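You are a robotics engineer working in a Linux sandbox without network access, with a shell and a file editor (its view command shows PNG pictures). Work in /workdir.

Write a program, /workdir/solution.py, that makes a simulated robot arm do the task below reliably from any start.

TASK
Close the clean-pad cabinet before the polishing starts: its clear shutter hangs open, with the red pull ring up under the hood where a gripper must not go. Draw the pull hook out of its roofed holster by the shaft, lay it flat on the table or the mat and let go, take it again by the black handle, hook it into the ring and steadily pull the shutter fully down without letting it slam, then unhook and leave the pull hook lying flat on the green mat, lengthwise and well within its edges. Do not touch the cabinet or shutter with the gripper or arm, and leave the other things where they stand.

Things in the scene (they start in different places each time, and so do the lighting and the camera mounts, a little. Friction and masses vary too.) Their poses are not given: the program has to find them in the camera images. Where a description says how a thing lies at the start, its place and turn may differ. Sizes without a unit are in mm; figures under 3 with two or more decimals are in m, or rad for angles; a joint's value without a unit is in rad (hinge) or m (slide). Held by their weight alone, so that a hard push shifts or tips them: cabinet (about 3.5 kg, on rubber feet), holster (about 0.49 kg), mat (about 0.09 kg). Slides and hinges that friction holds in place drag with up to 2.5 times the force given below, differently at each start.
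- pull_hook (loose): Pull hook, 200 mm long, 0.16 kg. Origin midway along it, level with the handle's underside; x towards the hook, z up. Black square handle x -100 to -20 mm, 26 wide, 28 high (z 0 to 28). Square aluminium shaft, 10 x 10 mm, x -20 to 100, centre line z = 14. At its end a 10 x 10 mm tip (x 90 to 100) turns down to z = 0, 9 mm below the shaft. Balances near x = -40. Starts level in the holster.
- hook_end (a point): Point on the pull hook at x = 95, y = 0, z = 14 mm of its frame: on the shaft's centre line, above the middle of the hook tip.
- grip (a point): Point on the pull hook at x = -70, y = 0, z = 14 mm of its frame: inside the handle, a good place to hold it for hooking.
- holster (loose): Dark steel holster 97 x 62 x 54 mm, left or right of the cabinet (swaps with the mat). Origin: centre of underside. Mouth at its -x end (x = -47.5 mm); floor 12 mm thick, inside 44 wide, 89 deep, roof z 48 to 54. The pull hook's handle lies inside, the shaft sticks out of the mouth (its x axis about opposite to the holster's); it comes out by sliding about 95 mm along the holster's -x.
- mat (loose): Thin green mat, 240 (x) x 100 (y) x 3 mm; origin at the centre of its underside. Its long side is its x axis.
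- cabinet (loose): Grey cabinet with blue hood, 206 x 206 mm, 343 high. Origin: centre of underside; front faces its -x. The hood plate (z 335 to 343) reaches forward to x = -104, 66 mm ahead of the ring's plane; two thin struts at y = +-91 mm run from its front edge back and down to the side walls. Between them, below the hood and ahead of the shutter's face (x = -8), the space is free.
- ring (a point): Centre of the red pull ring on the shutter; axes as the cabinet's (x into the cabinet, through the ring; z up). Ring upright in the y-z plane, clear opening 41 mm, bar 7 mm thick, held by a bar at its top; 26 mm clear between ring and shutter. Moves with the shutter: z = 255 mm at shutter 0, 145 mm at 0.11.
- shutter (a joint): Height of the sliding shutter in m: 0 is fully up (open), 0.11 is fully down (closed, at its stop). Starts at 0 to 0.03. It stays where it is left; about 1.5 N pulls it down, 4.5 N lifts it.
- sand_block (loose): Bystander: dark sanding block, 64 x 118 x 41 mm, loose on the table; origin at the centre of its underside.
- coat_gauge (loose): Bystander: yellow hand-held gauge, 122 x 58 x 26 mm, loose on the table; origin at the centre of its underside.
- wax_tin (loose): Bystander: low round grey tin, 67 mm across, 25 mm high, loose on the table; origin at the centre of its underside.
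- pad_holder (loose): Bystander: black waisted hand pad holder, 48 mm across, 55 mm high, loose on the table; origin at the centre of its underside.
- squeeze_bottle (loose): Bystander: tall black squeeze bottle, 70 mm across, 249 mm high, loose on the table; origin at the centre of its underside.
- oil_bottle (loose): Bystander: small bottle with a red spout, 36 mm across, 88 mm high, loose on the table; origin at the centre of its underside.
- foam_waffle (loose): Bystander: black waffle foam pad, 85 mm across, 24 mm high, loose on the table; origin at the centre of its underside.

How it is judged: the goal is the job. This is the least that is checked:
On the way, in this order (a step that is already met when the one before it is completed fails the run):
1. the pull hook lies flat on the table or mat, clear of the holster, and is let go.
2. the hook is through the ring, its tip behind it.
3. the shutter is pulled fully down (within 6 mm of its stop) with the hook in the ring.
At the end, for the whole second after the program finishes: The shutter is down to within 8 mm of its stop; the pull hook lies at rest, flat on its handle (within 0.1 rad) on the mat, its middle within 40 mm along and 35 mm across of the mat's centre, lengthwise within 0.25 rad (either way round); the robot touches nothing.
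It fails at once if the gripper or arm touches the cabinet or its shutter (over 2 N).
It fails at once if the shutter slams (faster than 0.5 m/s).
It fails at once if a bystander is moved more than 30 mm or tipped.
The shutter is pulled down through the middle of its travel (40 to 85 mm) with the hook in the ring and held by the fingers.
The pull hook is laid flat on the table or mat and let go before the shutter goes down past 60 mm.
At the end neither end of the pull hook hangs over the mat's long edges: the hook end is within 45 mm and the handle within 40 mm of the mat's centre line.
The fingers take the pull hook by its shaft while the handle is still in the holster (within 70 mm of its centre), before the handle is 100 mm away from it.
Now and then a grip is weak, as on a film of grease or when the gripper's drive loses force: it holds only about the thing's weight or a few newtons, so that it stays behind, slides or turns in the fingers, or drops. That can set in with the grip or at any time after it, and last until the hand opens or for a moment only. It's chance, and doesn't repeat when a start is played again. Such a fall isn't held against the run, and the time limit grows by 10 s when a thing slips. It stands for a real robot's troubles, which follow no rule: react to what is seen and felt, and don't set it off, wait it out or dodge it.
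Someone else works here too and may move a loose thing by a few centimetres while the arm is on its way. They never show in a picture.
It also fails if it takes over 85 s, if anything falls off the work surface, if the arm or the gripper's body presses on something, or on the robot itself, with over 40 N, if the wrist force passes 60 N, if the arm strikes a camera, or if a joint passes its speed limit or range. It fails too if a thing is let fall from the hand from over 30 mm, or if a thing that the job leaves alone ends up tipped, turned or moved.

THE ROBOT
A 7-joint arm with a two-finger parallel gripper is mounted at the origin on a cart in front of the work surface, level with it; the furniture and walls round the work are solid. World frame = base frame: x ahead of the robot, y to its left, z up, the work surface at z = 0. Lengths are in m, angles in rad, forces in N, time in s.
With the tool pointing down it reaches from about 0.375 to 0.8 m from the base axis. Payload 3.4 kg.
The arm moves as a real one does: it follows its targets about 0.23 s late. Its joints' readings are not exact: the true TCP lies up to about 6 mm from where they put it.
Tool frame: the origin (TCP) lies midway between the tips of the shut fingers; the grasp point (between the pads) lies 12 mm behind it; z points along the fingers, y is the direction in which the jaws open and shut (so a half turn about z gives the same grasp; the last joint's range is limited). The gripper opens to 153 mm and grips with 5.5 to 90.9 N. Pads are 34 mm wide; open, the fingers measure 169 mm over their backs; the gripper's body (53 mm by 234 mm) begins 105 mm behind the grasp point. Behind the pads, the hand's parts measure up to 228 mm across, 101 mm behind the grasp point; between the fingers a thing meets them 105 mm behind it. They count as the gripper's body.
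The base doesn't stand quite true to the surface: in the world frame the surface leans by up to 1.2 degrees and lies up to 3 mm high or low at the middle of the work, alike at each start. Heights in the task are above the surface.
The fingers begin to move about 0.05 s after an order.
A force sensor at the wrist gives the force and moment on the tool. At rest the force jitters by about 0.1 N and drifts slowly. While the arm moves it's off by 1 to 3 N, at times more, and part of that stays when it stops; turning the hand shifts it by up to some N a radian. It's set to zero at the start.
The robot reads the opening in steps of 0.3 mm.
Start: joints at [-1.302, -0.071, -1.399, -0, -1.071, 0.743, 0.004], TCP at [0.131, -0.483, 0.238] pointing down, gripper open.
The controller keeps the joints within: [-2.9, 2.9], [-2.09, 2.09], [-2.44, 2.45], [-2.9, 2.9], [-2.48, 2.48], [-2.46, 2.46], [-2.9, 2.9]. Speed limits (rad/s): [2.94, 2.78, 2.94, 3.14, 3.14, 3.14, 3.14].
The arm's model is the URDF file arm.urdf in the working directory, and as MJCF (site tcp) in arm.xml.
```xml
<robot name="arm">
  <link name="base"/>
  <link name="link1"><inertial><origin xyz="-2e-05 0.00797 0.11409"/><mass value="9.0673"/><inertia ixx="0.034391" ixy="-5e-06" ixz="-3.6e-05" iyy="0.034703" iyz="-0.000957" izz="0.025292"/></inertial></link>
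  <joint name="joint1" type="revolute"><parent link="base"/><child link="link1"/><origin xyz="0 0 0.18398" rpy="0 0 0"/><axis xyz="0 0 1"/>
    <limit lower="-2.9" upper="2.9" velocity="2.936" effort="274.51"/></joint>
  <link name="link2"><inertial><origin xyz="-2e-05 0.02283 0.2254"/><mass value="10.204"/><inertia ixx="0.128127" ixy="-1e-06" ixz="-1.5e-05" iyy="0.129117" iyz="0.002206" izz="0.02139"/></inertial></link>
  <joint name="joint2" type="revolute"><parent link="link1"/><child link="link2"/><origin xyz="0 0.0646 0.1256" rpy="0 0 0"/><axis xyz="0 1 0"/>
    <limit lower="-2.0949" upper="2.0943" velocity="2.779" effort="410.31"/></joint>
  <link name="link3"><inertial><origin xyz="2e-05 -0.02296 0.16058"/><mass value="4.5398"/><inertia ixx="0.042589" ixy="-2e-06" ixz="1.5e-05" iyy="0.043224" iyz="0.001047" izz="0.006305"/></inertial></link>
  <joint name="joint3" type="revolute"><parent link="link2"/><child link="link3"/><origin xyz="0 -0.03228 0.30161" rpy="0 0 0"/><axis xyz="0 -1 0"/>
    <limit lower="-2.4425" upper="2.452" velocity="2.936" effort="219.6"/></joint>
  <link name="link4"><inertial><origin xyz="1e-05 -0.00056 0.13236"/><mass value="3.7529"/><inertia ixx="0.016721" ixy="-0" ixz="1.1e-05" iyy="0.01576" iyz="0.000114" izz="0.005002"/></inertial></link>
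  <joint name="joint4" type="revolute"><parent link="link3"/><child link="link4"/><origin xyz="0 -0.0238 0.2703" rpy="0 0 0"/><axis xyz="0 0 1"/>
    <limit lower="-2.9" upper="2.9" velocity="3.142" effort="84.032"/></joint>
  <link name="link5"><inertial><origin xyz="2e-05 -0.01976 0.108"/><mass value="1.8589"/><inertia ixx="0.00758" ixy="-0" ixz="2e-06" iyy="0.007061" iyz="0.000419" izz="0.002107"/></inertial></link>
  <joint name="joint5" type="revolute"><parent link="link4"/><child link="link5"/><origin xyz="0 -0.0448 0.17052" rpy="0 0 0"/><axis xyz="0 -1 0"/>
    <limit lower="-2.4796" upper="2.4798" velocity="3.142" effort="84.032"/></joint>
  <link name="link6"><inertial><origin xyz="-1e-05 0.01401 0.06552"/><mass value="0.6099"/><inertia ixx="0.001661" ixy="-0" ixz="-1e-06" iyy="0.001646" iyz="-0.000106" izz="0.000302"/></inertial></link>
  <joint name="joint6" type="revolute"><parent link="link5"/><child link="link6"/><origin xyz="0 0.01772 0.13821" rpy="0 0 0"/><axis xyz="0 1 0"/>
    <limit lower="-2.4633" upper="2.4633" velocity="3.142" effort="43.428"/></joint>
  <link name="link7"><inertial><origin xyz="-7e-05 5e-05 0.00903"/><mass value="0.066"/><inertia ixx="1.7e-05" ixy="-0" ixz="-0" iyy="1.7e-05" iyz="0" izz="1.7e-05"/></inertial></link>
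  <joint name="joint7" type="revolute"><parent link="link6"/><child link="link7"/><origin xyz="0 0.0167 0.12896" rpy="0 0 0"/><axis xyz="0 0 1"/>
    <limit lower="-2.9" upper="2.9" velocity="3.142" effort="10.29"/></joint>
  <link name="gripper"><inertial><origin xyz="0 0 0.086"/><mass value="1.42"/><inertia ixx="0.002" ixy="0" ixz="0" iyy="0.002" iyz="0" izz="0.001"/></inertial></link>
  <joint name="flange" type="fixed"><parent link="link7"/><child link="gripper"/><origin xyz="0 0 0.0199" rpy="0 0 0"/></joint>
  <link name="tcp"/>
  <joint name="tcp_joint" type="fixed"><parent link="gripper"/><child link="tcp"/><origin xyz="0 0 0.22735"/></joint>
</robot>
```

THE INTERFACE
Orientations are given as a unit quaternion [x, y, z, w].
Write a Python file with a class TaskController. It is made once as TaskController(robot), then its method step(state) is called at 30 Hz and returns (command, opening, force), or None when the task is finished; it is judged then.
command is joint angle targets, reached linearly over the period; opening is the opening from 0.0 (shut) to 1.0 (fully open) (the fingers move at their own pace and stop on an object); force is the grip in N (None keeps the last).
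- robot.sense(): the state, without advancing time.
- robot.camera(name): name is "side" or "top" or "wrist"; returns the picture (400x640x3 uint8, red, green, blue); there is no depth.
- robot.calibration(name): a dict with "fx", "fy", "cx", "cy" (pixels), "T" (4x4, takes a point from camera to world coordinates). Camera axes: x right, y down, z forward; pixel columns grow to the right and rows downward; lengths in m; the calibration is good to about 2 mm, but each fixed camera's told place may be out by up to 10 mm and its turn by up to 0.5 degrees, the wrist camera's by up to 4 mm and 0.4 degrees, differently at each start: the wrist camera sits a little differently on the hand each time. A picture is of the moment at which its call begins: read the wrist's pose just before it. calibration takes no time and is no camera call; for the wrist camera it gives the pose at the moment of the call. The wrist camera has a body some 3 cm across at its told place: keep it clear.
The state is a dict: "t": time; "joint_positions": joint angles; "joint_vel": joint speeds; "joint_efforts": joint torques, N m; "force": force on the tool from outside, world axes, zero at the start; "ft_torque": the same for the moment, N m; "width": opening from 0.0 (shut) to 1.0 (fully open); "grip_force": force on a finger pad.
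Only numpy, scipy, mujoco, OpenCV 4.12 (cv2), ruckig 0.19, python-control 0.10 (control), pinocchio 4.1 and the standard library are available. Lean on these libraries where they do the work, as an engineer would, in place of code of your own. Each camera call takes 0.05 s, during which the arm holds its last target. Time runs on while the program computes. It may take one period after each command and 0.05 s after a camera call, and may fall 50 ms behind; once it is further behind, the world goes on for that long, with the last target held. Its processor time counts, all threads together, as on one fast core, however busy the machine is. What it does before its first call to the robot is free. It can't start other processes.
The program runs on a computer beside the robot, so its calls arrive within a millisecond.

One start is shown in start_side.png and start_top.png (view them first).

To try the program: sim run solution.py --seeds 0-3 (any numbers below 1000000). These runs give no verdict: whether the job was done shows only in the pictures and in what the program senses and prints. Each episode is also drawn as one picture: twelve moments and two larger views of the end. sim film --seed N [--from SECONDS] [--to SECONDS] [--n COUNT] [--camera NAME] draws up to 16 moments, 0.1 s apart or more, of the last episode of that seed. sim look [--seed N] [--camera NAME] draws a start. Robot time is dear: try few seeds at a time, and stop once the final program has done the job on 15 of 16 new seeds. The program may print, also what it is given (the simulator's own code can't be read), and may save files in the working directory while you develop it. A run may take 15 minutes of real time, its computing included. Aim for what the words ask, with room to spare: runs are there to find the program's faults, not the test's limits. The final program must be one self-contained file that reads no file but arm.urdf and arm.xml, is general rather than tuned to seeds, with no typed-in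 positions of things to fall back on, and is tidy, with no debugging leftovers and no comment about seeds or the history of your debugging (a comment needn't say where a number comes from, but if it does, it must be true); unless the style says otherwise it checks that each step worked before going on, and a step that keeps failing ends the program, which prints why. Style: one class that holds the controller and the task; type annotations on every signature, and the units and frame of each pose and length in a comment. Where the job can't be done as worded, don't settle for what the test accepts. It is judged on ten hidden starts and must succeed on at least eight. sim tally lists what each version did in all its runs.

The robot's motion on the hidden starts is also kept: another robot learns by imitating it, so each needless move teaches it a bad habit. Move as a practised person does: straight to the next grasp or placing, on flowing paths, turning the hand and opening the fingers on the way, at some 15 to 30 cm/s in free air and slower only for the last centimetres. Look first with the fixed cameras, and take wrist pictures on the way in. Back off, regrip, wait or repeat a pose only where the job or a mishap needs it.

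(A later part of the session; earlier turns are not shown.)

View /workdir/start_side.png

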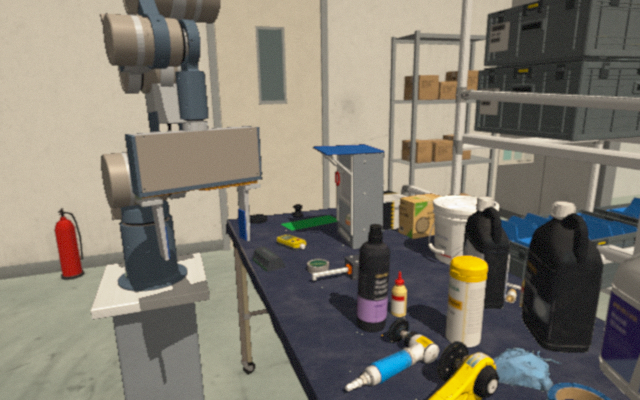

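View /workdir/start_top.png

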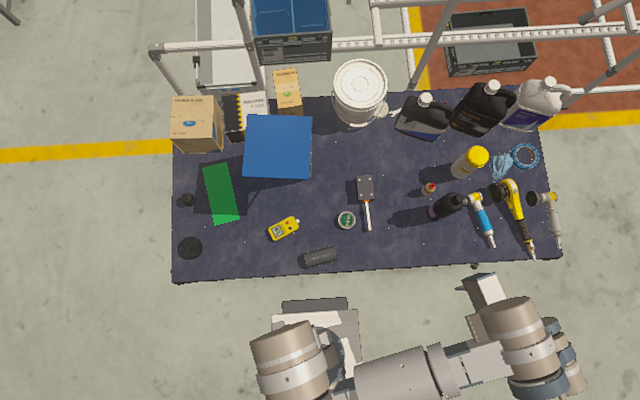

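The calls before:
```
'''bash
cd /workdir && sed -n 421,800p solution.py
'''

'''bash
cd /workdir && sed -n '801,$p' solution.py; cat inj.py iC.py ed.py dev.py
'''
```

```text
            ring = self._see_ring(side)
            if ring is None:
                return 0.0
            self.shutter = ring[1]
            self.ring = aimed @ level(0.0, 0.0, start - self.shutter)
            return self.ring[2, 3] - apply(side["hand"] @ self.held, TIP)[2] - RING_SLACK

        def trouble() -> bool:
            return (self.state["force"][2] > free + 15.0 or self._dropped() or self._weak()
                    or (self._due() and ring_lag() > 0.012))

        following = yield from self._go(raised(stop, 0.007), STEADY, trouble)
        for _ in range(2):
            if following:
                limit = self._push() + 3.5

                def at_stop() -> bool:
                    return bool(self.state["force"][2] > limit)

                yield from self._reach(raised(stop, -0.010), CREEP * 1.5, at_stop)
            yield from self._settle(None, 0.05)
            lag = ring_lag()
            closed = self.shutter > TRAVEL - 0.004
            if closed or lag > 0.008 or not following:
                break
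        if lag > 0.003 and not self._dropped():
            before = self.cabinet[:3, 3]
            self._check_cabinet()
            shift = self.cabinet[:3, 3] - before
            if np.linalg.norm(shift) > 0.006:
                self._say("the cabinet was moved")
                self.ring = level(*shift) @ self.ring
            else:
                self._turn_in_hand(lag)
        if not closed:
            self._say(f"the shutter stayed at {self.shutter * 1e3:.0f} mm")
        return closed

    def _unhook(self) -> Action:
        """Lift the tip to the middle of the ring and draw it out."""
        if self._dropped():
            return False
        tip = apply(np.linalg.inv(self.ring) @ frame(self.goal) @ self.held, TIP)
        if tip[0] > -0.003:
            yield from self._go(raised(self.goal, -tip[2]), 0.085)
            yield from self._wait(self.end_time - 0.1, None)
        out = self.goal - np.r_[self.ring[:3, 0] * (tip[0] + 0.035), 0.0, 0.0, 0.0]
        return (yield from self._go(out, 0.10))

    def _lay_on_mat(self) -> Action:
        """Lay the hook lengthwise on the mat, which the wrist camera follows on the way."""
        if self._dropped():
            yield from self._release()
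            return False
        place = self._plan_mat_place()

        def pose() -> Array:
            return hand_pose(self.mat @ place @ np.linalg.inv(self.held))

        def track() -> bool:
            nonlocal place
            if self._due():
                mat = self._fit_plate(self._look("wrist"), "green", MAT_SIZE, self.mat)
                if mat is not None:
                    before, moved = pose(), np.linalg.norm(mat[:2, 3] - self.mat[:2, 3])
                    self.mat = mat
                    if moved > 0.008:
                        place = self._plan_mat_place()
                    self._nudge(pose() - before)
            return self._dropped()

        if self.goal[2] < 0.09:
            yield from self._go(np.r_[self.goal[:2], 0.10, self.goal[3:]], BRISK)
        carried = ((yield from self._travel(lambda: raised(pose(), 0.09), track))
                   and (yield from self._go(raised(pose(), 0.005), BRISK, track)))
        yield from self._set_down(pose()) if carried else self._release()
        return carried

    def _tip_over(self) -> Action:
        """Roll the hook a quarter turn on the mat, pushing high on its handle with one pad."""
        self._say("the hook has rolled over")
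        self.opening = PUSH_OPENING
        self.laid_z = None
        start, *arc = self._tipping_path()
        yield from self._travel(lambda: raised(start, 0.03))
        yield from self._go(start, STEADY)
        for pose in arc:
            yield from self._go(pose, SLOW)
        return (yield from self._settle())

    def _set_down(self, pose: Array) -> Action:
        """Lower the hook until it touches and let go; after an early touch, let it sink flat first."""
        def landed() -> bool:
            near = self._hand()[2, 3] < pose[2] + 0.006 and np.abs(self.state["joint_vel"]).max() < 0.3
            return self._bumped(3.0, 0.25) if near else self._bumped(8.0, 0.8)

        free = self._push()
        yield from self._reach(raised(pose, -0.006), CREEP, landed)
        if self._hand()[2, 3] > pose[2] + 0.008:
            self.force = LOOSE
            yield from self._reach(raised(pose, 0.002), SLOW, lambda: self._bumped(10.0, 1.0))
        self._nudge(raised(np.zeros(6), 0.001))          # takes the pressure off
        deadline = self._now() + 0.4
        yield
        while self.state["force"][2] > free + 15.0 and self._now() < deadline:
            yield
        hook = self._hand() @ self.held
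        lowest = hook[2, 3] - abs(hook[2, 1]) * HANDLE_WIDTH / 2
        self.hook, self.laid_z = level(*hook[:2, 3], lowest, heading(hook)), lowest
        return (yield from self._release())

    def _open(self, pose: Array) -> None:
        """Open the hand; less when it leans sideways, to keep the lower finger off the table."""
        self.opening, self.force = OPENING - 0.05 * abs(np.arcsin(frame(pose)[2, 1])), FIRM

    def _release(self) -> Action:
        self._open(self.goal)
        self.held = None
        deadline = self._now() + 0.5
        while self._width() < self.held_width + 0.008 and self._now() < deadline:
            yield
        return True

    def _find_again(self) -> Action:
        """Lift the open hand and see where the hook lies now; step back if it is not in view."""
        if self.goal[2] < 0.07:
            yield from self._reach(np.r_[self.goal[:2], 0.08, self.goal[3:]], BRISK, None, 0.05)
        for height, radius in ((0.17, 1.0), (0.27, 0.30), (None, None)):
            for camera in ("wrist", "top"):
                view = self._look(camera)
                found = self._find_hook(view, self.hook[2, 3])
                if found is not None:
                    self.hook = found
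                    self.roll_way = self._see_roll(view)
                    return True
            if height is not None:
                back = self.goal[:2] * min(1.0, radius / np.linalg.norm(self.goal[:2]))
                lookout = np.r_[back, max(self.goal[2], height), self.goal[3], HANDLE_GRASP[4:]]
                if self._clearance(frame(lookout)[None])[0] > MARGIN / 2:
                    yield from self._travel(lambda: lookout)
                    yield from self._settle(None, 0.1)
        raise RuntimeError("the hook is nowhere to be seen on the table; it may hang in the ring")

    # ---------------------------------------------------------------- checks

    def _tidy(self) -> bool:
        """Whether the hook lies flat, lengthwise and well inside the mat."""
        hook = np.linalg.inv(self.mat) @ self.hook
        ends = apply(hook, [[END_X, 0.0, 0.0], [-END_X, 0.0, 0.0]])
        return bool(abs(hook[0, 3]) < 0.03 and np.abs(ends[:, 1]).max() < 0.027
                    and abs(hook[1, 0]) < 0.2 and not self.roll_way)

    def _can_tip_over(self) -> bool:
        """Whether the hook needs rolling, and there is room for that on the mat and for the hand."""
        if not self.roll_way:
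            return False
        after = apply(np.linalg.inv(self.mat) @ self.hook, [HANDLE_GRASP[0], 0.027 * self.roll_way, 0.0])
        return bool(abs(after[1]) < 0.034 and self._clearance(frame(self._tipping_path())).min() > 0.005)

    def _handle_free(self) -> bool:
        """Whether the hook lies out of the holster, where the hand can take its handle."""
        hand = self.hook @ frame(HANDLE_GRASP)
        return bool(self._clear_of_holster(self.hook) and self._clearance(hand[None])[0] > 0.005
                    and abs(self._posture(hand_pose(hand))[6]) < LAST_JOINT_RANGE + 0.1)

    def _clear_of_holster(self, hook: Array, gap: float = 0.13) -> bool:
        if self.seat is None:
            return False
        handle, holster = apply(hook, [-0.07, 0.0, 0.0]), apply(self.seat, [SEATED_X, 0.0, 0.0])
        return bool(np.linalg.norm((handle - holster)[:2]) > gap)

    def _dropped(self) -> bool:
        return self.held is None or self._width() < self.held_width - 0.005

    def _weak(self) -> bool:
        return bool(self.state["grip_force"] < 0.2 * FIRM)

    def _slipped(self, look_now: bool = False) -> bool:
        """Whether the hook has left the fingers, or the wrist camera sees it shifted in them."""
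        if self._dropped():
            self._say("the hook has left the fingers")
            return True
        if look_now or self._due():
            view = self._look("wrist")
            seen = self._sight_hook(view, view["hand"] @ self.held)
            slide = seen["end" if self.held_width < 0.018 else "collar"] if seen else None
            if slide is not None and abs(slide) > 0.006:
                self._say(f"the hook slid by {slide * 1e3:.0f} mm")
                self.held = self.held @ level(slide)
                return True
        return False

    def _bumped(self, force: float, moment: float) -> bool:
        """Whether the wrist's force (N) or moment (N m) has just changed by more than that."""
        change = self.wrenches[-1] - np.median(self.wrenches, axis=0)
        return bool(np.linalg.norm(change[:3]) > force or np.linalg.norm(change[3:]) > moment)

    def _push(self) -> float:
        """The upward force on the hand, with the sensor's offset, over the last moments."""
        return float(np.median(self.wrenches, axis=0)[2])

    def _turn_in_hand(self, rise: float) -> None:
        """Note that the hook has pivoted between the pads, so that its tip is higher by rise."""
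        pitch = -np.arcsin(min(rise / (TIP[0] - HANDLE_GRASP[0]), 0.8))
        self.held = frame([0.0, 0.0, 0.0, 0.0, pitch, 0.0]) @ self.held

    # ---------------------------------------------------------------- planning

    def _tip_pose(self, tip: Array) -> Array:
        """The pose that brings the hook's tip to a frame."""
        return hand_pose(tip @ level(*-TIP) @ np.linalg.inv(self.held))

    def _drawn(self, hook: Array) -> Array:
        """The hook's frame once it has slid free of the holster."""
        out, aside = (0.0, 0.0) if self.seat is None else (np.linalg.inv(self.seat) @ hook)[:2, 3]
        inside = abs(aside) < 0.04 and -0.04 < out < DRAW
        return hook @ level(DRAW - out) if inside else hook

    def _within_last_joint(self, pose: Array) -> Array:
        """The pose, turned as little as keeps the last joint in its range."""
        if abs(pose[3] - np.arctan2(pose[1], pose[0])) < 2.4:
            return pose
        last = self._posture(pose)[6]
        excess = last - np.clip(last, -LAST_JOINT_RANGE, LAST_JOINT_RANGE)
        return pose + [0.0, 0.0, 0.0, excess, 0.0, 0.0]

    def _posture(self, pose: Array) -> Array:
        """The joint angles that a pose needs, whether or not they are in range."""
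        bearing = np.arctan2(pose[1], pose[0])
        guess = np.array([bearing, 0.1, -1.5, 0.0, self.wrist_bend, 0.5, bearing - pose[3]])
        return self._solve(pose, guess, limited=False)

    def _plan_shaft_grasp(self) -> Array:
        """Hand frame in the hook's frame: near the handle, leaning only to clear tall things."""
        away = 0.0 if self.bottle is None else np.sign(apply(np.linalg.inv(self.hook), self.bottle)[1])
        options = np.array(list(product((0.017, 0.04, 0.065), (0.0, 0.25, 0.5, -0.25),
                                        away * np.array([0.0, 0.28, 0.55]))))
        grasps = np.array([rolled(roll) @ frame([x, 0.0, AXIS_Z, 0.0, pitch, 0.0])
                           @ level(z=0.013 * abs(pitch) - 0.0085) for x, pitch, roll in options])
        cost = np.abs(options) @ [0.3, 0.015, 0.04] + 0.012 * (options[:, 2] != 0.0)
        hooks = np.linspace(self.hook, self._drawn(self.hook), 4)
        gaps = self._clearance((hooks[:, None] @ grasps).reshape(-1, 4, 4)).reshape(4, -1)
        cost += 2.0 * np.maximum(MARGIN - gaps.min(axis=0), 0.0)
        best = np.argsort(cost)[:16]
        twists = np.abs([self._posture(pose)[[3, 6]] for pose in hand_pose(self.hook @ grasps[best])])
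        strain = np.maximum(twists - [0.9, LAST_JOINT_RANGE], 0.0).sum(axis=1)
        return grasps[best[np.argmin(cost[best] + 0.3 * strain)]]

    def _plan_spot(self, drawn: Array, hand: Array) -> Array:
        """Frame for the hook on bare table near the holster, partly turned towards the cabinet.

        hand is the hand's frame in the hook's as it is laid down.
        """
        start = hand_pose(drawn @ hand)
        unwind = -np.sign(start[3] - np.arctan2(start[1], start[0]))
        options = np.array(list(product((0.0, 0.02, 0.04), np.linspace(-0.09, 0.09, 7),
                                        unwind * np.linspace(0.0, 1.6, 7))))
        pivot = hand[0, 3]
        room = self._room()
        outline = np.array([[x, 0.0, 0.0, 1.0] for x in np.linspace(-0.09, 0.09, 7)])
        cost = 0.15 * np.linalg.norm(options[:, :2], axis=1) + 0.004 * np.abs(np.abs(options[:, 2]) - 0.8)
        for share, wanted in ((0.33, 0.022), (0.66, 0.026), (1.0, 0.040)):
            moves = np.zeros((len(options), 6))
            moves[:, [0, 1, 3]] = options * share
            spots = drawn @ level(pivot) @ frame(moves) @ level(-pivot)
            cells = ((spots @ outline.T)[:, :2] - self.map_origin[:, None]) / MAP_CELL
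            gaps = room[np.clip(cells[:, 1].round().astype(int), 0, MAP_SHAPE[0] - 1),
                        np.clip(cells[:, 0].round().astype(int), 0, MAP_SHAPE[1] - 1)]
            cost += share * np.maximum(wanted - gaps, 0.0).sum(axis=1)
        spots[:, 2, 3] = drawn[2, 3] if drawn is self.hook else self.seat[2, 3] - SEATED_Z
        cost += [0.0 if self._clear_of_holster(spot, 0.145) else 0.1 for spot in spots]
        best = np.argsort(cost)[:70]
        cost, spots = cost[best], spots[best]
        laying = hand_pose(spots @ hand)
        for poses in ((self.goal + laying) / 2, laying, hand_pose(spots @ frame(HANDLE_GRASP))):
            cost += 3.0 * np.maximum(MARGIN - self._clearance(frame(poses)), 0.0)
            cost += np.maximum(np.abs(poses[:, 3] - np.arctan2(poses[:, 1], poses[:, 0])) - 2.6, 0.0)
        return spots[np.argmin(cost)]

    def _room(self) -> Array:
        """Map of the distance to the nearest thing or table edge, with the holster where it is."""
        clutter = self.clutter.copy()
        self._paint(clutter, self.seat @ level(SEATED_X), (0.049, 0.031), 1)
        return cv2.distanceTransform(1 - clutter, cv2.DIST_L2, 3) * MAP_CELL

    def _plan_mat_place(self) -> Array:
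        """The hook's frame in the mat's: centred and flat, unless the hand needs room beside it."""
        options = np.array(list(product((0.0, -0.012, 0.012), np.linspace(-0.018, 0.018, 7),
                                        (0.0, 0.22, -0.22))))
        edges = {roll: on_edge(roll) for roll in options[:3, 2]}
        places = np.array([level(x, y - 0.014 * self.roll_way) @ edges[roll] for x, y, roll in options])
        gaps = self._clearance(self.mat @ places @ np.linalg.inv(self.held))
        return places[np.argmin(np.maximum(MARGIN - gaps, 0.0) + np.abs(options) @ [0.3, 0.3, 0.07])]

    def _tipping_path(self) -> Array:
        """Poses that take a fingertip to the handle's side and round its far lower edge."""
        lying = level(*self.hook[:2, 3], self.mat[2, 3], heading(self.hook))
        angles = np.radians([33.0, 48.0, 64.0, 80.0, 98.0])
        tips = [(-0.024, 0.018)] + [(0.016 - 0.034 * np.cos(a), 0.034 * np.sin(a)) for a in angles]
        return hand_pose(np.array([
            lying @ frame([HANDLE_GRASP[0], self.roll_way * (y + PUSH_OPENING / 2), z + 0.003, 0.0, -0.2, 0.0])
            for y, z in tips]))

    def _plan_via(self, end: Array) -> Optional[Array]:
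        """A pose to pass on the way to end, if the straight way comes too near tall things."""
        start = self.goal
        vias = np.array([start + share * (end - start) + [-back, 0.0, up, 0.0, 0.0, 0.0]
                         for share, back, up in [(0.5, 0.0, 0.0), *product(
                             (0.35, 0.7), (0.0, 0.04, 0.08, 0.13), (0.0, 0.07))]])
        shares = np.linspace(0.15, 0.9, 5)[:, None, None]
        paths = np.concatenate([start + shares * (vias - start), end + shares * (vias - end)])
        if self._clearance(frame(paths[:, 0])).min() > MARGIN + 0.01:
            return None
        gaps = self._clearance(frame(paths.reshape(-1, 6))).reshape(len(paths), -1)
        cost = (np.linalg.norm((vias - start)[:, :3], axis=1) + np.linalg.norm((vias - end)[:, :3], axis=1)
                + 200.0 * (np.maximum(MARGIN + 0.01 - gaps, 0.0) ** 2).sum(axis=0)
                + 5.0 * np.maximum(0.30 - np.linalg.norm(vias[:, :2], axis=1), 0.0))
        best = int(np.argmin(cost))
        return vias[best] if best else None

    def _clearance(self, hands: Array) -> Array:
        """For each hand frame, the gap from the hand and what it holds to cabinet and bottle."""
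        rim = np.linspace(-0.103, 0.103, 7)
        points = [[-0.104, y, 0.339] for y in rim]
        for side in (-1, 1):
            points += [[x, side * 0.103, 0.339] for x in rim[1:]]
            points += [[-0.055, side * 0.091, 0.30]]
            points += [[x, side * 0.097, z] for x, z in product((-0.012, 0.04, 0.09), (0.03, 0.12, 0.2, 0.28))]
        points = apply(self.cabinet, points)
        radii = np.full(len(points), 0.004)
        if self.bottle is not None:
            heights = np.linspace(0.03, BOTTLE_HEIGHT - BOTTLE_RADIUS, 8)
            points = np.vstack([points, [[*self.bottle[:2], z] for z in heights]])
            radii = np.r_[radii, np.full(len(heights), BOTTLE_RADIUS)]

        def gap(frames: Array, boxes: Array) -> Array:
            local = (points - frames[:, None, :3, 3]) @ frames[:, :3, :3]
            outside = np.abs(local[:, :, None] - boxes[:, :3]) - boxes[:, 3:]
            np.maximum(outside, 0.0, out=outside)
            return (np.sqrt(np.einsum("...i,...i", outside, outside).min(axis=2)) - radii).min(axis=1)

        gaps = gap(hands, HAND_BOXES)
        return gaps if self.held is None else np.minimum(gaps, gap(hands @ self.held, HOOK_BOX))

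    # ---------------------------------------------------------------- motion

    def _travel(self, end: Callable[[], Array], watch: Optional[Watch] = None) -> Action:
        """Move through free air to a pose that the watch may refine on the way."""
        via = self._plan_via(end())
        if via is not None and not (yield from self._go(via, FAST, watch)):
            return False
        return (yield from self._go(end(), FAST, watch))

    def _go(self, pose: Array, speed: float, watch: Optional[Watch] = None) -> Action:
        """Move straight to a pose. Returns as braking begins, so that the next move blends in."""
        change = pose - self.goal
        postures = [self.joints]
        for waypoint in np.linspace(self.goal, pose, 6):
            postures.append(self._solve(waypoint, postures[-1]))
        joint_rate = 5 * np.abs(np.diff(postures[1:], axis=0)).max()     # rad per whole move
        speed = min(speed, JOINT_SPEED * self._length(change) / max(joint_rate, 1e-6))
        progress = self._profile(change, speed)
        ramp = min(progress.duration / 2, speed / ACCELERATION + ACCELERATION / JERK)
        start = max(self._now(), self.end_time - min(ramp, self.braking))
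        self.strokes.append((start, progress, change))
        self.goal, self.end_time, self.braking = pose, start + progress.duration, ramp
        return (yield from self._wait(self.end_time - ramp - PERIOD, watch))

    def _reach(self, pose: Array, speed: float, watch: Optional[Watch] = None, delay: float = LAG) -> Action:
        """Move all the way to a pose, unless the watch stops the move."""
        return (yield from self._go(pose, speed, watch)) and (yield from self._settle(watch, delay))

    def _nudge(self, change: Array) -> None:
        """Add a correction on top of the move under way."""
        self.strokes.append((self._now(), self._profile(change, BRISK), change))
        self.goal = self.goal + change

    def _settle(self, watch: Optional[Watch] = None, delay: float = LAG) -> Action:
        """Wait until the arm has followed its targets."""
        end = max([self.end_time] + [start + progress.duration for start, progress, _ in self.strokes])
```

```text
        return (yield from self._wait(end + delay, watch))

    def _wait(self, until: float, watch: Optional[Watch]) -> Action:
        while self._now() < until:
            yield
            if watch is not None and watch():
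                self._halt()
                return False
        return True

    def _halt(self) -> None:
        """Drop what is left of all moves and hold the hand where it is."""
        here = hand_pose(self._hand())
        here[3] = self.goal[3] + wrap(here[3] - self.goal[3])
        self.goal, self.strokes, self.end_time, self.braking = here, [], self._now(), 0.0

    def _length(self, change: Array) -> float:
        return float(max(np.linalg.norm(change[:3]), TURN_RADIUS * np.linalg.norm(change[3:]), 1e-4))

    def _profile(self, change: Array, speed: float) -> Trajectory:
        """Jerk-limited progress from 0 to 1 along a change of pose."""
        length = self._length(change)
        request, progress = InputParameter(1), Trajectory(1)
        request.current_position, request.target_position = [0.0], [1.0]
        request.max_velocity = [speed / length]
        request.max_acceleration = [ACCELERATION / length]
        request.max_jerk = [JERK / length]
        Ruckig(1).calculate(request, progress)
        return progress

    def _target(self, time: float) -> Array:
        """The pose commanded at a time: the goal less what the strokes have yet to cover."""
        self.strokes = [stroke for stroke in self.strokes if time < stroke[0] + stroke[1].duration]
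        pose = self.goal.copy()
        for start, progress, change in self.strokes:
            pose -= change * (1.0 - progress.at_time(max(time - start, 0.0))[0][0])
        return pose

    def _forward(self, joints: Array) -> Array:
        """The hand's frame at some joint angles."""
        self.data.qpos[:] = joints
        mujoco.mj_kinematics(self.model, self.data)
        hand = np.eye(4)
        hand[:3, :3] = self.data.site_xmat[0].reshape(3, 3) @ TOOL_IN_HAND
        hand[:3, 3] = self.data.site_xpos[0]
        return hand

    def _solve(self, pose: Array, joints: Array, limited: bool = True) -> Array:
        """Joint angles for a pose, by damped least squares.

        The fifth joint keeps its bend, and bends further as the elbow nears its limit.
        """
        target = frame(pose)
        jacobian = np.zeros((7, 7))
        jacobian[6, 4] = 1.0
        for _ in range(8):
            hand = self._forward(joints)
            turn = cv2.Rodrigues(target[:3, :3] @ hand[:3, :3].T)[0].ravel()
            fold = max(-joints[2] - 1.9, 0.0)
            jacobian[6, 2] = -4.0 * fold
            error = np.r_[target[:3, 3] - hand[:3, 3], turn, self.wrist_bend - 2.0 * fold ** 2 - joints[4]]
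            if np.abs(error).max() < 2e-5:
                break
            mujoco.mj_comPos(self.model, self.data)
            mujoco.mj_jacSite(self.model, self.data, jacobian[:3], jacobian[3:6], 0)
            joints = joints + np.linalg.solve(jacobian.T @ jacobian + 1e-5 * np.eye(7), jacobian.T @ error)
        low, high = self.model.jnt_range.T
        return np.clip(joints, low + 0.02, high - 0.02) if limited else joints

    # ---------------------------------------------------------------- sensing

    def _now(self) -> float:
        return float(self.robot.sense()["t"])

    def _hand(self) -> Array:
        return self._forward(self.robot.sense()["joint_positions"])

    def _width(self) -> float:
        return float(self.state["width"] * FULL_OPENING)

    def _say(self, text: str) -> None:
        print(f"{self._now():.1f} s: {text}")

    def _due(self) -> bool:
        return self._now() > self.look_time + LOOK_EVERY

    def _look(self, camera: str) -> View:
        view = dict(self.robot.calibration(camera), hand=self._hand(), close=camera == "wrist")
        if camera == "top" and self.top_error is not None:
            view["T"] = level(*self.top_error) @ view["T"]
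        if camera == "wrist":
            view["T"] = view["hand"] @ self.wrist_error @ np.linalg.inv(view["hand"]) @ view["T"]
        self.look_time = self._now()
        view["image"] = self.robot.camera(camera).astype(np.float32)
        return view

    def _register_wrist(self) -> None:
        """Correct the wrist camera's told place by where it sees the ends of the open pads."""
        view = self._look("wrist")
        eye = apply(np.linalg.inv(view["hand"]), view["T"][:3, 3])
        zs = np.arange(-0.025, 0.025, 0.00025)
        leverage, misses = [], []
        for y in (self._width() / 2, -self._width() / 2):
            grid = np.stack(np.broadcast_arrays(np.linspace(-0.009, 0.009, 10)[:, None], y, zs), axis=-1)
            blue = tint(sample(view, apply(view["hand"], grid)), "blue").mean(axis=0)
            misses.append(zs[0] + 0.00025 * peak(gaussian_filter1d(blue, 6, order=1)) - PAD_END)
            leverage.append([eye[2] / (y - eye[1]), 1.0])
        error = np.linalg.solve(leverage, misses)
        if np.linalg.norm(error) < 0.007:
            self.wrist_error = level(0.0, *-error)

    def _register_top(self, shift: Array) -> None:
        """Once, move all that the top camera found as the wrist camera moved the hook.

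        A shift too large for the camera's error means that the holster was moved instead.
        """
        if self.top_error is None:
            self.top_error = shift * [1.0, 1.0, 0.0] * (np.linalg.norm(shift[:2]) < 0.018)
            self.cabinet, self.mat = level(*self.top_error) @ [self.cabinet, self.mat]
            self.map_origin += self.top_error[:2]
            if self.bottle is not None:
                self.bottle += self.top_error

    def _check_cabinet(self, top: Optional[View] = None) -> bool:
        """Bring the cabinet's frame up to date, if the top camera sees its hood."""
        hood = self._fit_plate(top or self._look("top"), "blue", HOOD_SIZE,
                               self.cabinet @ level(HOOD_X, 0.0, HOOD_TOP))
        if hood is not None:
            self.cabinet = hood @ level(-HOOD_X, 0.0, -HOOD_TOP)
        return hood is not None

    def _blobs(self, view: View, mask: Array, z: float) -> list[tuple[int, Array, Array]]:
        """Area, world point at height z and pixel box of a mask's patches within reach."""
        _, _, stats, centres = cv2.connectedComponentsWithStats(mask.astype(np.uint8))
        points = at_height(view, centres[1:], z)
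        near = [(int(box[4]), point, box[:4]) for box, point in zip(stats[1:], points)
                if point[0] > 0.0 and np.linalg.norm(point[:2]) < REACH]
        return sorted(near, key=lambda blob: -blob[0])

    def _find_bottle(self, top: View, side: View) -> Optional[Array]:
        """World point on the tall bottle's axis: by its purple label, then by its outline."""
        purple = tint(cv2.blur(top["image"], (3, 3)), "purple") > 0.06
        labels = self._blobs(top, purple, LABEL_Z)[:4]
        if not labels:
            return None
        upright = np.moveaxis(np.mgrid[-0.04:0.04:17j, 0:1, -0.04:0.04:17j][:, :, 0], 0, -1)
        _, label, _ = max(labels, key=lambda blob: blob[0] * (
            0.02 + np.mean(tint(sample(side, blob[1] + upright), "purple") > 0.08)))
        away = (label - top["T"][:3, 3]) * [1.0, 1.0, 0.0]
        away /= np.linalg.norm(away)
        centres = label + 0.025 * away + np.mgrid[-0.03:0.03:21j, -0.03:0.03:21j, 0:1].reshape(3, -1).T
        sideways = np.cross([0.0, 0.0, 1.0], away)
        outward = np.array([-np.cos(a) * away + np.sin(a) * sideways for a in np.linspace(-1.57, 1.57, 9)]
                           + [sideways, -sideways] * 3)
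        outline = np.outer(np.r_[np.full(9, 0.004), np.repeat([0.05, 0.09, 0.13], 2)] - LABEL_Z, [0, 0, 1])
        inner, outer = (tint(sample(top, centres[:, None] + outline + (BOTTLE_RADIUS + step) * outward), "table")
                        for step in (-0.005, 0.005))
        return centres[np.argmax(np.clip(outer - inner, -0.1, 0.1).sum(axis=1))]

    def _map_clutter(self, top: View) -> None:
        """Mark what lacks the table's blue tint, but for hook and holster, which may move."""
        rows, columns = np.indices(MAP_SHAPE)
        cells = np.dstack([columns, rows]) * MAP_CELL + self.map_origin
        colours = sample(top, np.dstack([cells, np.full(MAP_SHAPE, 0.01)]))
        blue = tint(cv2.GaussianBlur(colours, (0, 0), 1.0), "blue")
        table = np.median(blue[np.linalg.norm(cells - self.hook[:2, 3], axis=2) < 0.2])
        self.clutter = (np.abs(blue - table - 0.05) > 0.115).astype(np.uint8)
        self._paint(self.clutter, self.hook @ level(SEATED_X), (0.065, 0.042), 0)
        self._paint(self.clutter, self.hook, (0.11, 0.018), 0)
        self.clutter = cv2.morphologyEx(self.clutter, cv2.MORPH_OPEN, np.ones((3, 3), np.uint8))

    def _paint(self, grid: Array, centre: Array, half: tuple[float, float], value: int) -> None:
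        """Fill a rectangle, given by its frame and half size, into a map."""
        corners = apply(centre, np.array([[1, 1, 0], [1, -1, 0], [-1, -1, 0], [-1, 1, 0]]) * [*half, 0])
        cells = (corners[:, :2] - self.map_origin) / MAP_CELL
        cv2.fillConvexPoly(grid, cells.round().astype(np.int32), value)

    def _find_plate(self, top: View, colour: str, size: Array, z: float) -> Optional[Array]:
        """Frame of the top face of a coloured plate, its x axis away from the robot."""
        mask = tint(top["image"], colour) > 0.28
        for _, _, (left, upper, width, height) in self._blobs(top, mask, z)[:3]:
            pixels = np.argwhere(mask[upper:upper + height, left:left + width])[:, ::-1] + [left, upper]
            points = at_height(top, pixels, z)[:, :2].astype(np.float32)
            centre, sides, angle = cv2.minAreaRect(points)
            yaw = np.radians(angle) + (np.pi / 2 if sides[1] > sides[0] else 0.0)
            symmetry = np.pi / 2 if size[0] == size[1] else np.pi
            yaw -= symmetry * round(yaw / symmetry)
            plate = self._fit_plate(top, colour, size, level(*centre, z, yaw))
            if plate is not None:
                return plate
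        return None

    def _fit_plate(self, view: View, colour: str, size: Array, guess: Array) -> Optional[Array]:
        """Fit a plate's top frame to its edges. A close (wrist) view also gives its height."""
        close, eye = view["close"], apply(np.linalg.inv(guess), view["T"][:3, 3])
        normals = np.repeat([[1, 0, 0], [-1, 0, 0], [0, 1, 0], [0, -1, 0]], 14, axis=0)
        along = np.tile(np.linspace(-0.42, 0.42, 14), 4)[:, None] * np.abs(normals[:, [1, 0, 2]])
        edges = (normals / 2 + along) * size
        edges[np.einsum("ij,ij->i", eye - edges, normals) > 0, 2] = -size[2]   # side face in view
        steps = np.arange(-0.045, 0.0601, 0.0005)
        points = apply(guess, edges[:, None] + steps[:, None] * normals[:, None])
        colours = sample(view, points)
        inside = tint(colours, colour) > 0.28
        pad = 6 if close else 14                         # samples that span a blurred edge
        last = len(steps) - 1 - np.argmax(inside[:, ::-1], axis=1)
        found, pixels = [], []
        for i in np.flatnonzero(inside.any(axis=1) & (last >= pad) & (last < len(steps) - pad)):
            across = colours[i, last[i] - pad:last[i] + pad + 1]
            if not inside[i, last[i] - pad] or across[-1].min() < 5:
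                continue
            if close and not (0.04 < tint(across[-1], "blue") < 0.35
                              and project(view, points[i, last[i]])[1] < BODY_ROW):
                continue                                 # hidden by the hand or the hook
            contrast = across[0] - across[-1]
            covered = np.clip((across - across[-1]) @ contrast / (contrast @ contrast), 0, 1).sum()
            offset = steps[last[i] - pad] + (covered - 0.5) * 0.0005
            found.append(i)
            pixels.append(project(view, apply(guess, edges[i] + offset * normals[i])))
        if len(found) < (12 if close else 36):
            return None
        edges, normals, rays = edges[found], normals[found], ray(view, np.array(pixels))
        origin = view["T"][:3, 3]
        prior = np.r_[guess[:3, 3], heading(guess)]
        weights = np.array([0.01, 0.01, 0.3 if close else 30.0, 0.004])

        def misfit(x: Array) -> Array:
            hits = origin + rays * ((x[2] + edges[:, 2] - origin[2]) / rays[:, 2])[:, None]
            c, s = np.cos(x[3]), np.sin(x[3])
            local = (hits - x[:3]) @ np.array([[c, -s, 0.0], [s, c, 0.0], [0.0, 0.0, 1.0]])
            return np.r_[np.einsum("ij,ij->i", local - edges, normals), weights * (x - prior)]

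        fit = least_squares(misfit, prior, loss="soft_l1", f_scale=0.001, max_nfev=15)
        if np.mean(np.abs(fit.fun[:-4]) < 0.003) < 0.75:
            return None
        return level(*fit.x)

    def _find_hook(self, view: View, z: float) -> Optional[Array]:
        """Frame of the hook lying level at about height z: an orange collar with a bright shaft."""
        angles = np.radians(np.arange(0.0, 360.0, 2.0))
        outward = np.c_[np.cos(angles), np.sin(angles), np.zeros_like(angles)]
        spokes = outward[:, None] * np.linspace(0.02, 0.105, 12)[:, None] - [0.0, 0.0, 0.006]
        beside = 0.011 * np.cross([0.0, 0.0, 1.0], outward)[:, None]
        guesses = []
        for _, collar, _ in self._blobs(view, tint(view["image"], "orange") > 0.15, z + COLLAR[2])[:10]:
            middle, left, right = (np.log(sample(view, collar + spokes + side * beside).min(axis=2) + 10)
                                   for side in (0, 1, -1))
            ridge = np.sort(middle - np.maximum(left, right), axis=1)[:, :8].mean(axis=1)
            if ridge.max() > 0.1:
                guesses.append((ridge.max(), level(*collar, angles[np.argmax(ridge)]) @ level(*-COLLAR)))
        for _, hook in sorted(guesses, key=lambda guess: -guess[0])[:2]:
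            for _ in range(2):
                hook = self._refine_hook(view, hook, z) if hook is not None else None
            if hook is not None:
                return hook
        return None

    def _refine_hook(self, view: View, hook: Array, z: float) -> Optional[Array]:
        """Improve a level hook's frame; from close by, its length in the picture gives its height."""
        seen = self._sight_hook(view, hook)
        if seen is None or seen["collar"] is None or seen["end"] is None:
            return None
        eye = view["T"][:3, 3]
        marks = np.array([COLLAR, [END_X, 0.0, seen["end_z"]]])
        across = seen["across"] * (seen["offset"] + seen["slope"] * marks[:, :1])
        rays = apply(hook, marks + np.outer([seen["collar"], seen["end"]], [1, 0, 0])) + across - eye

        def ends(height: float) -> Array:
            return eye + rays * ((height + marks[:, 2] - eye[2]) / rays[:, 2])[:, None]

        length = END_X - COLLAR[0]
        stretch = np.linalg.norm(np.diff(ends(z)[:, :2], axis=0)) / length
        if abs(stretch - 1.0) > 0.08:
            return None
        distance = eye[2] - z - COLLAR[2]
        collar, end = ends(z + distance * (1.0 - 1.0 / stretch) if view["close"] else z)
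        middle = (collar + end) / 2
        return level(*middle, np.arctan2(*(end - collar)[1::-1])) @ level(*-marks.mean(axis=0))

    def _sight_hook(self, view: View, hook: Array) -> Optional[dict[str, Any]]:
        """Measure the hook in a picture against its expected frame.

        The shaft's centre line lies offset + slope * x along the world direction "across", for
        x in the hook's frame. "collar" and "end" are shifts along x, or None where hidden.
        """
        sight = apply(hook, [0.04, 0.0, AXIS_Z]) - view["T"][:3, 3]
        across = np.cross(hook[:3, 0], sight)
        across /= np.linalg.norm(across)
        blur = max(0.0008, 0.6 * np.linalg.norm(sight) / view["fx"])
        half = SHAFT_WIDTH / 2 * np.abs(across @ hook[:3, 1:3]).sum()
        cell = 0.0005
        offsets = np.arange(-84, 85) * cell

        def strip(xs: Array, z: float, line: Array, widths: Array) -> Array:
            axis = apply(hook, np.c_[xs, np.zeros_like(xs), np.full_like(xs, z)]) + np.outer(line, across)
            return sample(view, axis[:, None] + widths[:, None] * across)

        xs = np.linspace(0.002, 0.085, 18)
        light = np.log(strip(xs, AXIS_Z, 0.0 * xs, offsets).min(axis=2) + 10)
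        rise = gaussian_filter1d(light, blur / cell, axis=1, order=1) * (2.5 * blur / cell)
        n = round(half / cell)
        left, right = np.roll(rise, n, axis=1), -np.roll(rise, -n, axis=1)
        ridge = np.clip(np.minimum(left, right) + 0.5 * (left + right), -0.3, 1.5)
        slopes = np.linspace(-0.16, 0.16, 33)
        columns = np.arange(26, len(offsets) - 26) + (np.outer(slopes, xs - xs.mean()) / cell).round().astype(int)[..., None]
        score = ridge[np.arange(len(xs))[:, None], columns].mean(axis=1)
        if score.max() < 0.15:
            return None
        best = score.max(axis=1).argmax()
        slope = slopes[0] + 0.01 * peak(score.max(axis=1))
        offset = offsets[26] + cell * peak(score[best]) - slope * xs.mean()
        seen = {"across": across, "offset": offset, "slope": slope, "collar": None, "end": None}

        shifts = np.arange(-64, 65) * cell
        xs = COLLAR[0] + shifts
        orange = tint(strip(xs, COLLAR[2], offset + slope * xs, np.linspace(-0.003, 0.003, 7)).mean(axis=1), "orange")
        if orange.max() > 0.12 and not view["close"]:
            seen["collar"] = float(np.average(shifts, weights=np.clip(orange, 0.06, 0.2) - 0.06))
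        elif orange.max() > 0.12:                        # by its edge against the handle
            edge = peak(gaussian_filter1d(np.clip(orange, 0.0, 0.2), 2.0, order=1))
            behind = apply(hook, COLLAR + [shifts[round(edge)] - 0.004, 0.0, 0.0])
            if project(view, behind)[1] < BODY_ROW:
                seen["collar"] = shifts[0] + cell * edge + COLLAR_HALF

        beyond = apply(hook, [END_X, 0.0, 0.0]) - view["T"][:3, 3]
        seen["end_z"] = 0.018 if beyond @ hook[:3, 0] > 0 else 0.001     # the edge that shows furthest
        xs = END_X + shifts
        colours = strip(xs, seen["end_z"], offset + slope * xs, np.array([-0.002, 0.0, 0.002]))
        low, high = colours.mean(axis=1).min(axis=1), colours.mean(axis=1).max(axis=1)
        metal = low / (low.max() + 1) - np.minimum(4 * (high - low) / (high + 10), 1.0)   # bright, grey
        fall = -gaussian_filter1d(metal, blur / cell, order=1) * (2.5 * blur / cell)
        fall[np.abs(shifts) > 0.02] = 0.0
        end = peak(fall)
        if fall[round(end)] > 0.3 and high[min(round(end) + 6, len(high) - 1)] > 5:
            seen["end"] = shifts[0] + cell * end
        return seen

    def _see_roll(self, view: View) -> int:
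        """The way the hook must roll to lie flat (0: none), as seen from right above the mat."""
        eye = apply(np.linalg.inv(self.hook), view["T"][:3, 3])
        mat = self._fit_plate(view, "green", MAT_SIZE, self.mat) if view["close"] else None
        if mat is None or abs(eye[1]) > 0.2 * eye[2]:
            return 0
        self.mat = mat
        hook = np.linalg.inv(mat) @ self.hook
        if np.any(np.abs(apply(hook, TIP)[:2]) > MAT_SIZE[:2] / 2):
            return 0
        for way in (1, -1):                              # on its side, the tip shows beside the shaft
            spot = [[[x, way * y, 0.018] for x in (0.093, 0.096)] for y in (0.010, 0.0115)]
            colour = sample(view, apply(self.hook, spot)).mean(axis=(0, 1))
            if colour.min() > max(0.88 * colour.max(), 100.0):
                return way
        if hook[2, 3] > 0.006 and eye[0] < 0.0:          # tip up: from behind it looks longer, so nearer
            return -1 if hook[1, 3] * hook[0, 0] > 0 else 1
        return 0

    def _see_ring(self, side: View) -> Optional[tuple[float, float]]:
        """The ring's height as the side camera has it, and from that and the hood the shutter's."""
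        def height(x: float, heights: Array, widths: Array, colour: str, extent: bool) -> Optional[float]:
            foot = apply(self.cabinet, [x, 0.0, 0.0])
            across = np.cross([0.0, 0.0, 1.0], foot - side["T"][:3, 3])
            across /= np.linalg.norm(across)
            colours = sample(side, foot + np.outer(heights, [0, 0, 1])[:, None] + widths[:, None] * across)
            strength = tint(colours, colour)
            if extent:
                rows = strength.max(axis=1)
                if rows.max() < 0.2:
                    return None
                first, last = np.flatnonzero(rows > 0.4 * rows.max())[[0, -1]]
                if not 0.045 < heights[last] - heights[first] < 0.066:
                    return None
                return float(heights[first] + heights[last]) / 2
            rows = np.clip(strength - 0.15, 0.0, 0.25).sum(axis=1)
            return float(np.average(heights, weights=rows)) if rows.any() else None

        hood = height(HOOD_X, np.arange(0.295, 0.385, 0.001), np.arange(-0.16, 0.16, 0.003), "blue", False)
        ring = height(RING_X, np.arange(0.085, 0.315, 0.0005), np.arange(-0.05, 0.05, 0.0015), "red", True)
        if hood is None or ring is None:
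            return None
        return ring + self.cabinet[2, 3], hood - ring - (HOOD_SEEN_Z - RING_OPEN_Z)

    def _tip_rise(self, side: View) -> Optional[float]:
        """How much higher the side camera sees the held hook's tip; None if it is not level."""
        zs = np.arange(-0.045, 0.0451, 0.001)

        def strip(xs: Array) -> Array:
            grid = np.stack(np.broadcast_arrays(xs, 0.0, AXIS_Z + zs[:, None]), axis=-1)
            return sample(side, apply(side["hand"] @ self.held, grid))

        orange = np.clip(tint(strip(COLLAR[0] + np.linspace(-0.03, 0.03, 31)), "orange") - 0.2, 0.0, 0.15)
        if orange.sum() < 0.5:
            return None
        collar = np.average(zs, weights=orange.sum(axis=1))
        xs = np.linspace(0.015, 0.080, 30)
        colours = strip(xs)                              # may be brighter or darker than the wall
        odd = np.tanh(np.abs(colours - np.median(colours, axis=0)).max(axis=2) / 20).mean(axis=1)
        ridge = -gaussian_filter1d(odd, 5.0, order=2) * 25.0 * (np.abs(zs - collar) < 0.012)
        shaft = zs[0] + 0.001 * peak(ridge)
        if ridge.max() < 0.07 or abs(shaft - collar) > 0.007:
            return None
        slope = (shaft - collar - np.clip(shaft - collar, -0.001, 0.001)) / (xs.mean() - COLLAR[0])
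        return float(shaft + slope * (TIP[0] - xs.mean()))

    def _fix_ring(self) -> Optional[Array]:
        """World point of the ring as the hook has to aim for it.

        Each fixed camera sees the hook together with the cabinet, so what it gets wrong about
        the hook is taken off the ring: errors of camera, joints and grasp cancel.
        """
        top = self._look("top")
        hook = top["hand"] @ self.held
        above = self._sight_hook(top, hook)
        if above is None or above["collar"] is None or not self._check_cabinet(top):
            return None
        side = self._look("side")
        rise, ring = self._tip_rise(side), self._see_ring(side)
        if rise is None or ring is None:
            return None
        self.shutter = ring[1]
        error = above["collar"] * hook[:3, 0] + above["across"] * (above["offset"] + above["slope"] * 0.06)
        error[2] = rise
        return np.r_[apply(self.cabinet, [RING_X, 0.0, 0.0])[:2], ring[0]] - error
import sys
sys.path.insert(0,'/workdir')
import dev,numpy as np
class Base(dev.TaskController):
    EV,DELAY,DUR,MODE='_pull',.8,99,'weak'
    def __init__(s,r): s.t0=None;s.done=False;s.w=None;super().__init__(r)
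    def put(s,x):
        if x[0]=='ev' and x[2]==s.EV and s.t0 is None and s.EV!='grip1': s.t0=x[1]+s.DELAY
        super().put(x)
    def step(s,st):
        if s.EV=='grip1' and s.t0 is None and s.held is not None: s.t0=st['t']+s.DELAY
        on=s.t0 is not None and s.t0<st['t']<s.t0+s.DUR and not s.done
        if on:
            if s.w is None: s.w=st['width'];print(f"  INJECT {s.MODE} at {st['t']:.1f}")
            st=dict(st,grip_force=75.)
            if s.MODE=='gap' and s.DUR>50: st['width']=s.w
        o=super().step(st)
        if on and o is not None:
            if o[1]>0: s.done=True;return o
            return (o[0],0.,5.5) if s.MODE=='weak' else (o[0],s.w+.0012/.153,5.5)
        return o
import sys
sys.path.insert(0,'/workdir')
import inj
class TaskController(inj.Base):
    EV,DELAY,DUR,MODE='_hook_in',1.9,.4,'gap'
import re
s=open('solution.py').read()
def rep(a,b,n=1):
    global s
    assert s.count(a)>=1,a
    assert n==0 or s.count(a)==n,(s.count(a),a)
    s=s.replace(a,b)
def func(name,new):
    global s
    m=re.search(r'    def '+name+r'\(.*?(?=\n    def |\n    # -----|\Z)',s,re.S);assert m,name
    s=s[:m.start()]+new.strip('\n')+'\n'+s[m.end():]
def save(): open('solution.py','w').write(s)
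import sys,os,glob,pickle,time
sys.path.insert(0,'/workdir')
import numpy as np
import solution as S
np.set_printoptions(precision=1,suppress=True,linewidth=200)
def P(T): return None if T is None else np.r_[T[:3,3]*1000,np.degrees(S.heading(T))].round(1)
class TaskController(S.TaskController):
    def __init__(s,robot):
        super().__init__(robot)
        s.n=int(time.time()*1000)%100000000;s.f=open(f'/workdir/d/r{s.n}.pkl','wb');print('record',s.n)
        for name in ('_draw_and_lay','_take_handle','_hook_in','_pull','_unhook','_lay_on_mat','_set_down','_release','_find_again'):
            setattr(s,name,s.wrapgen(name,getattr(s,name)))
    def wrapgen(s,name,f):
        def g(*a):
            t=s._now();s.put(('ev',t,name));r=yield from f(*a)
            if name not in('_release',) and (not r or name in('_pull','_find_again') or os.path.exists('/workdir/VERBOSE')):print(f'  {name} {t:.1f}-{s._now():.1f} {r} hook {P(s.hook)} sh {s.shutter*1e3:.1f} ring {P(s.ring)} w {s.held_width*1e3:.1f}')
            return r
        return g
    def put(s,x):
        if s.f.tell()>4e7: s.k=getattr(s,'k',0)+1;s.f=open(f'/workdir/d/r{s.n}.pkl{s.k}','wb')
        pickle.dump(x,s.f);s.f.flush()
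    def _look(s,c):
        v=super()._look(c);w=dict(v);w['image']=v['image'].astype('u1')
        s.put(('pic',s.look_time,c,w,dict(held=s.held,hook=s.hook,mat=s.mat,cabinet=s.cabinet,ring=s.ring,bottle=s.bottle)));return v
    def step(s,st):
        o=super().step(st);s.put(('st',st['t'],st,o,s._forward(st['joint_positions']),s.goal));return o
```

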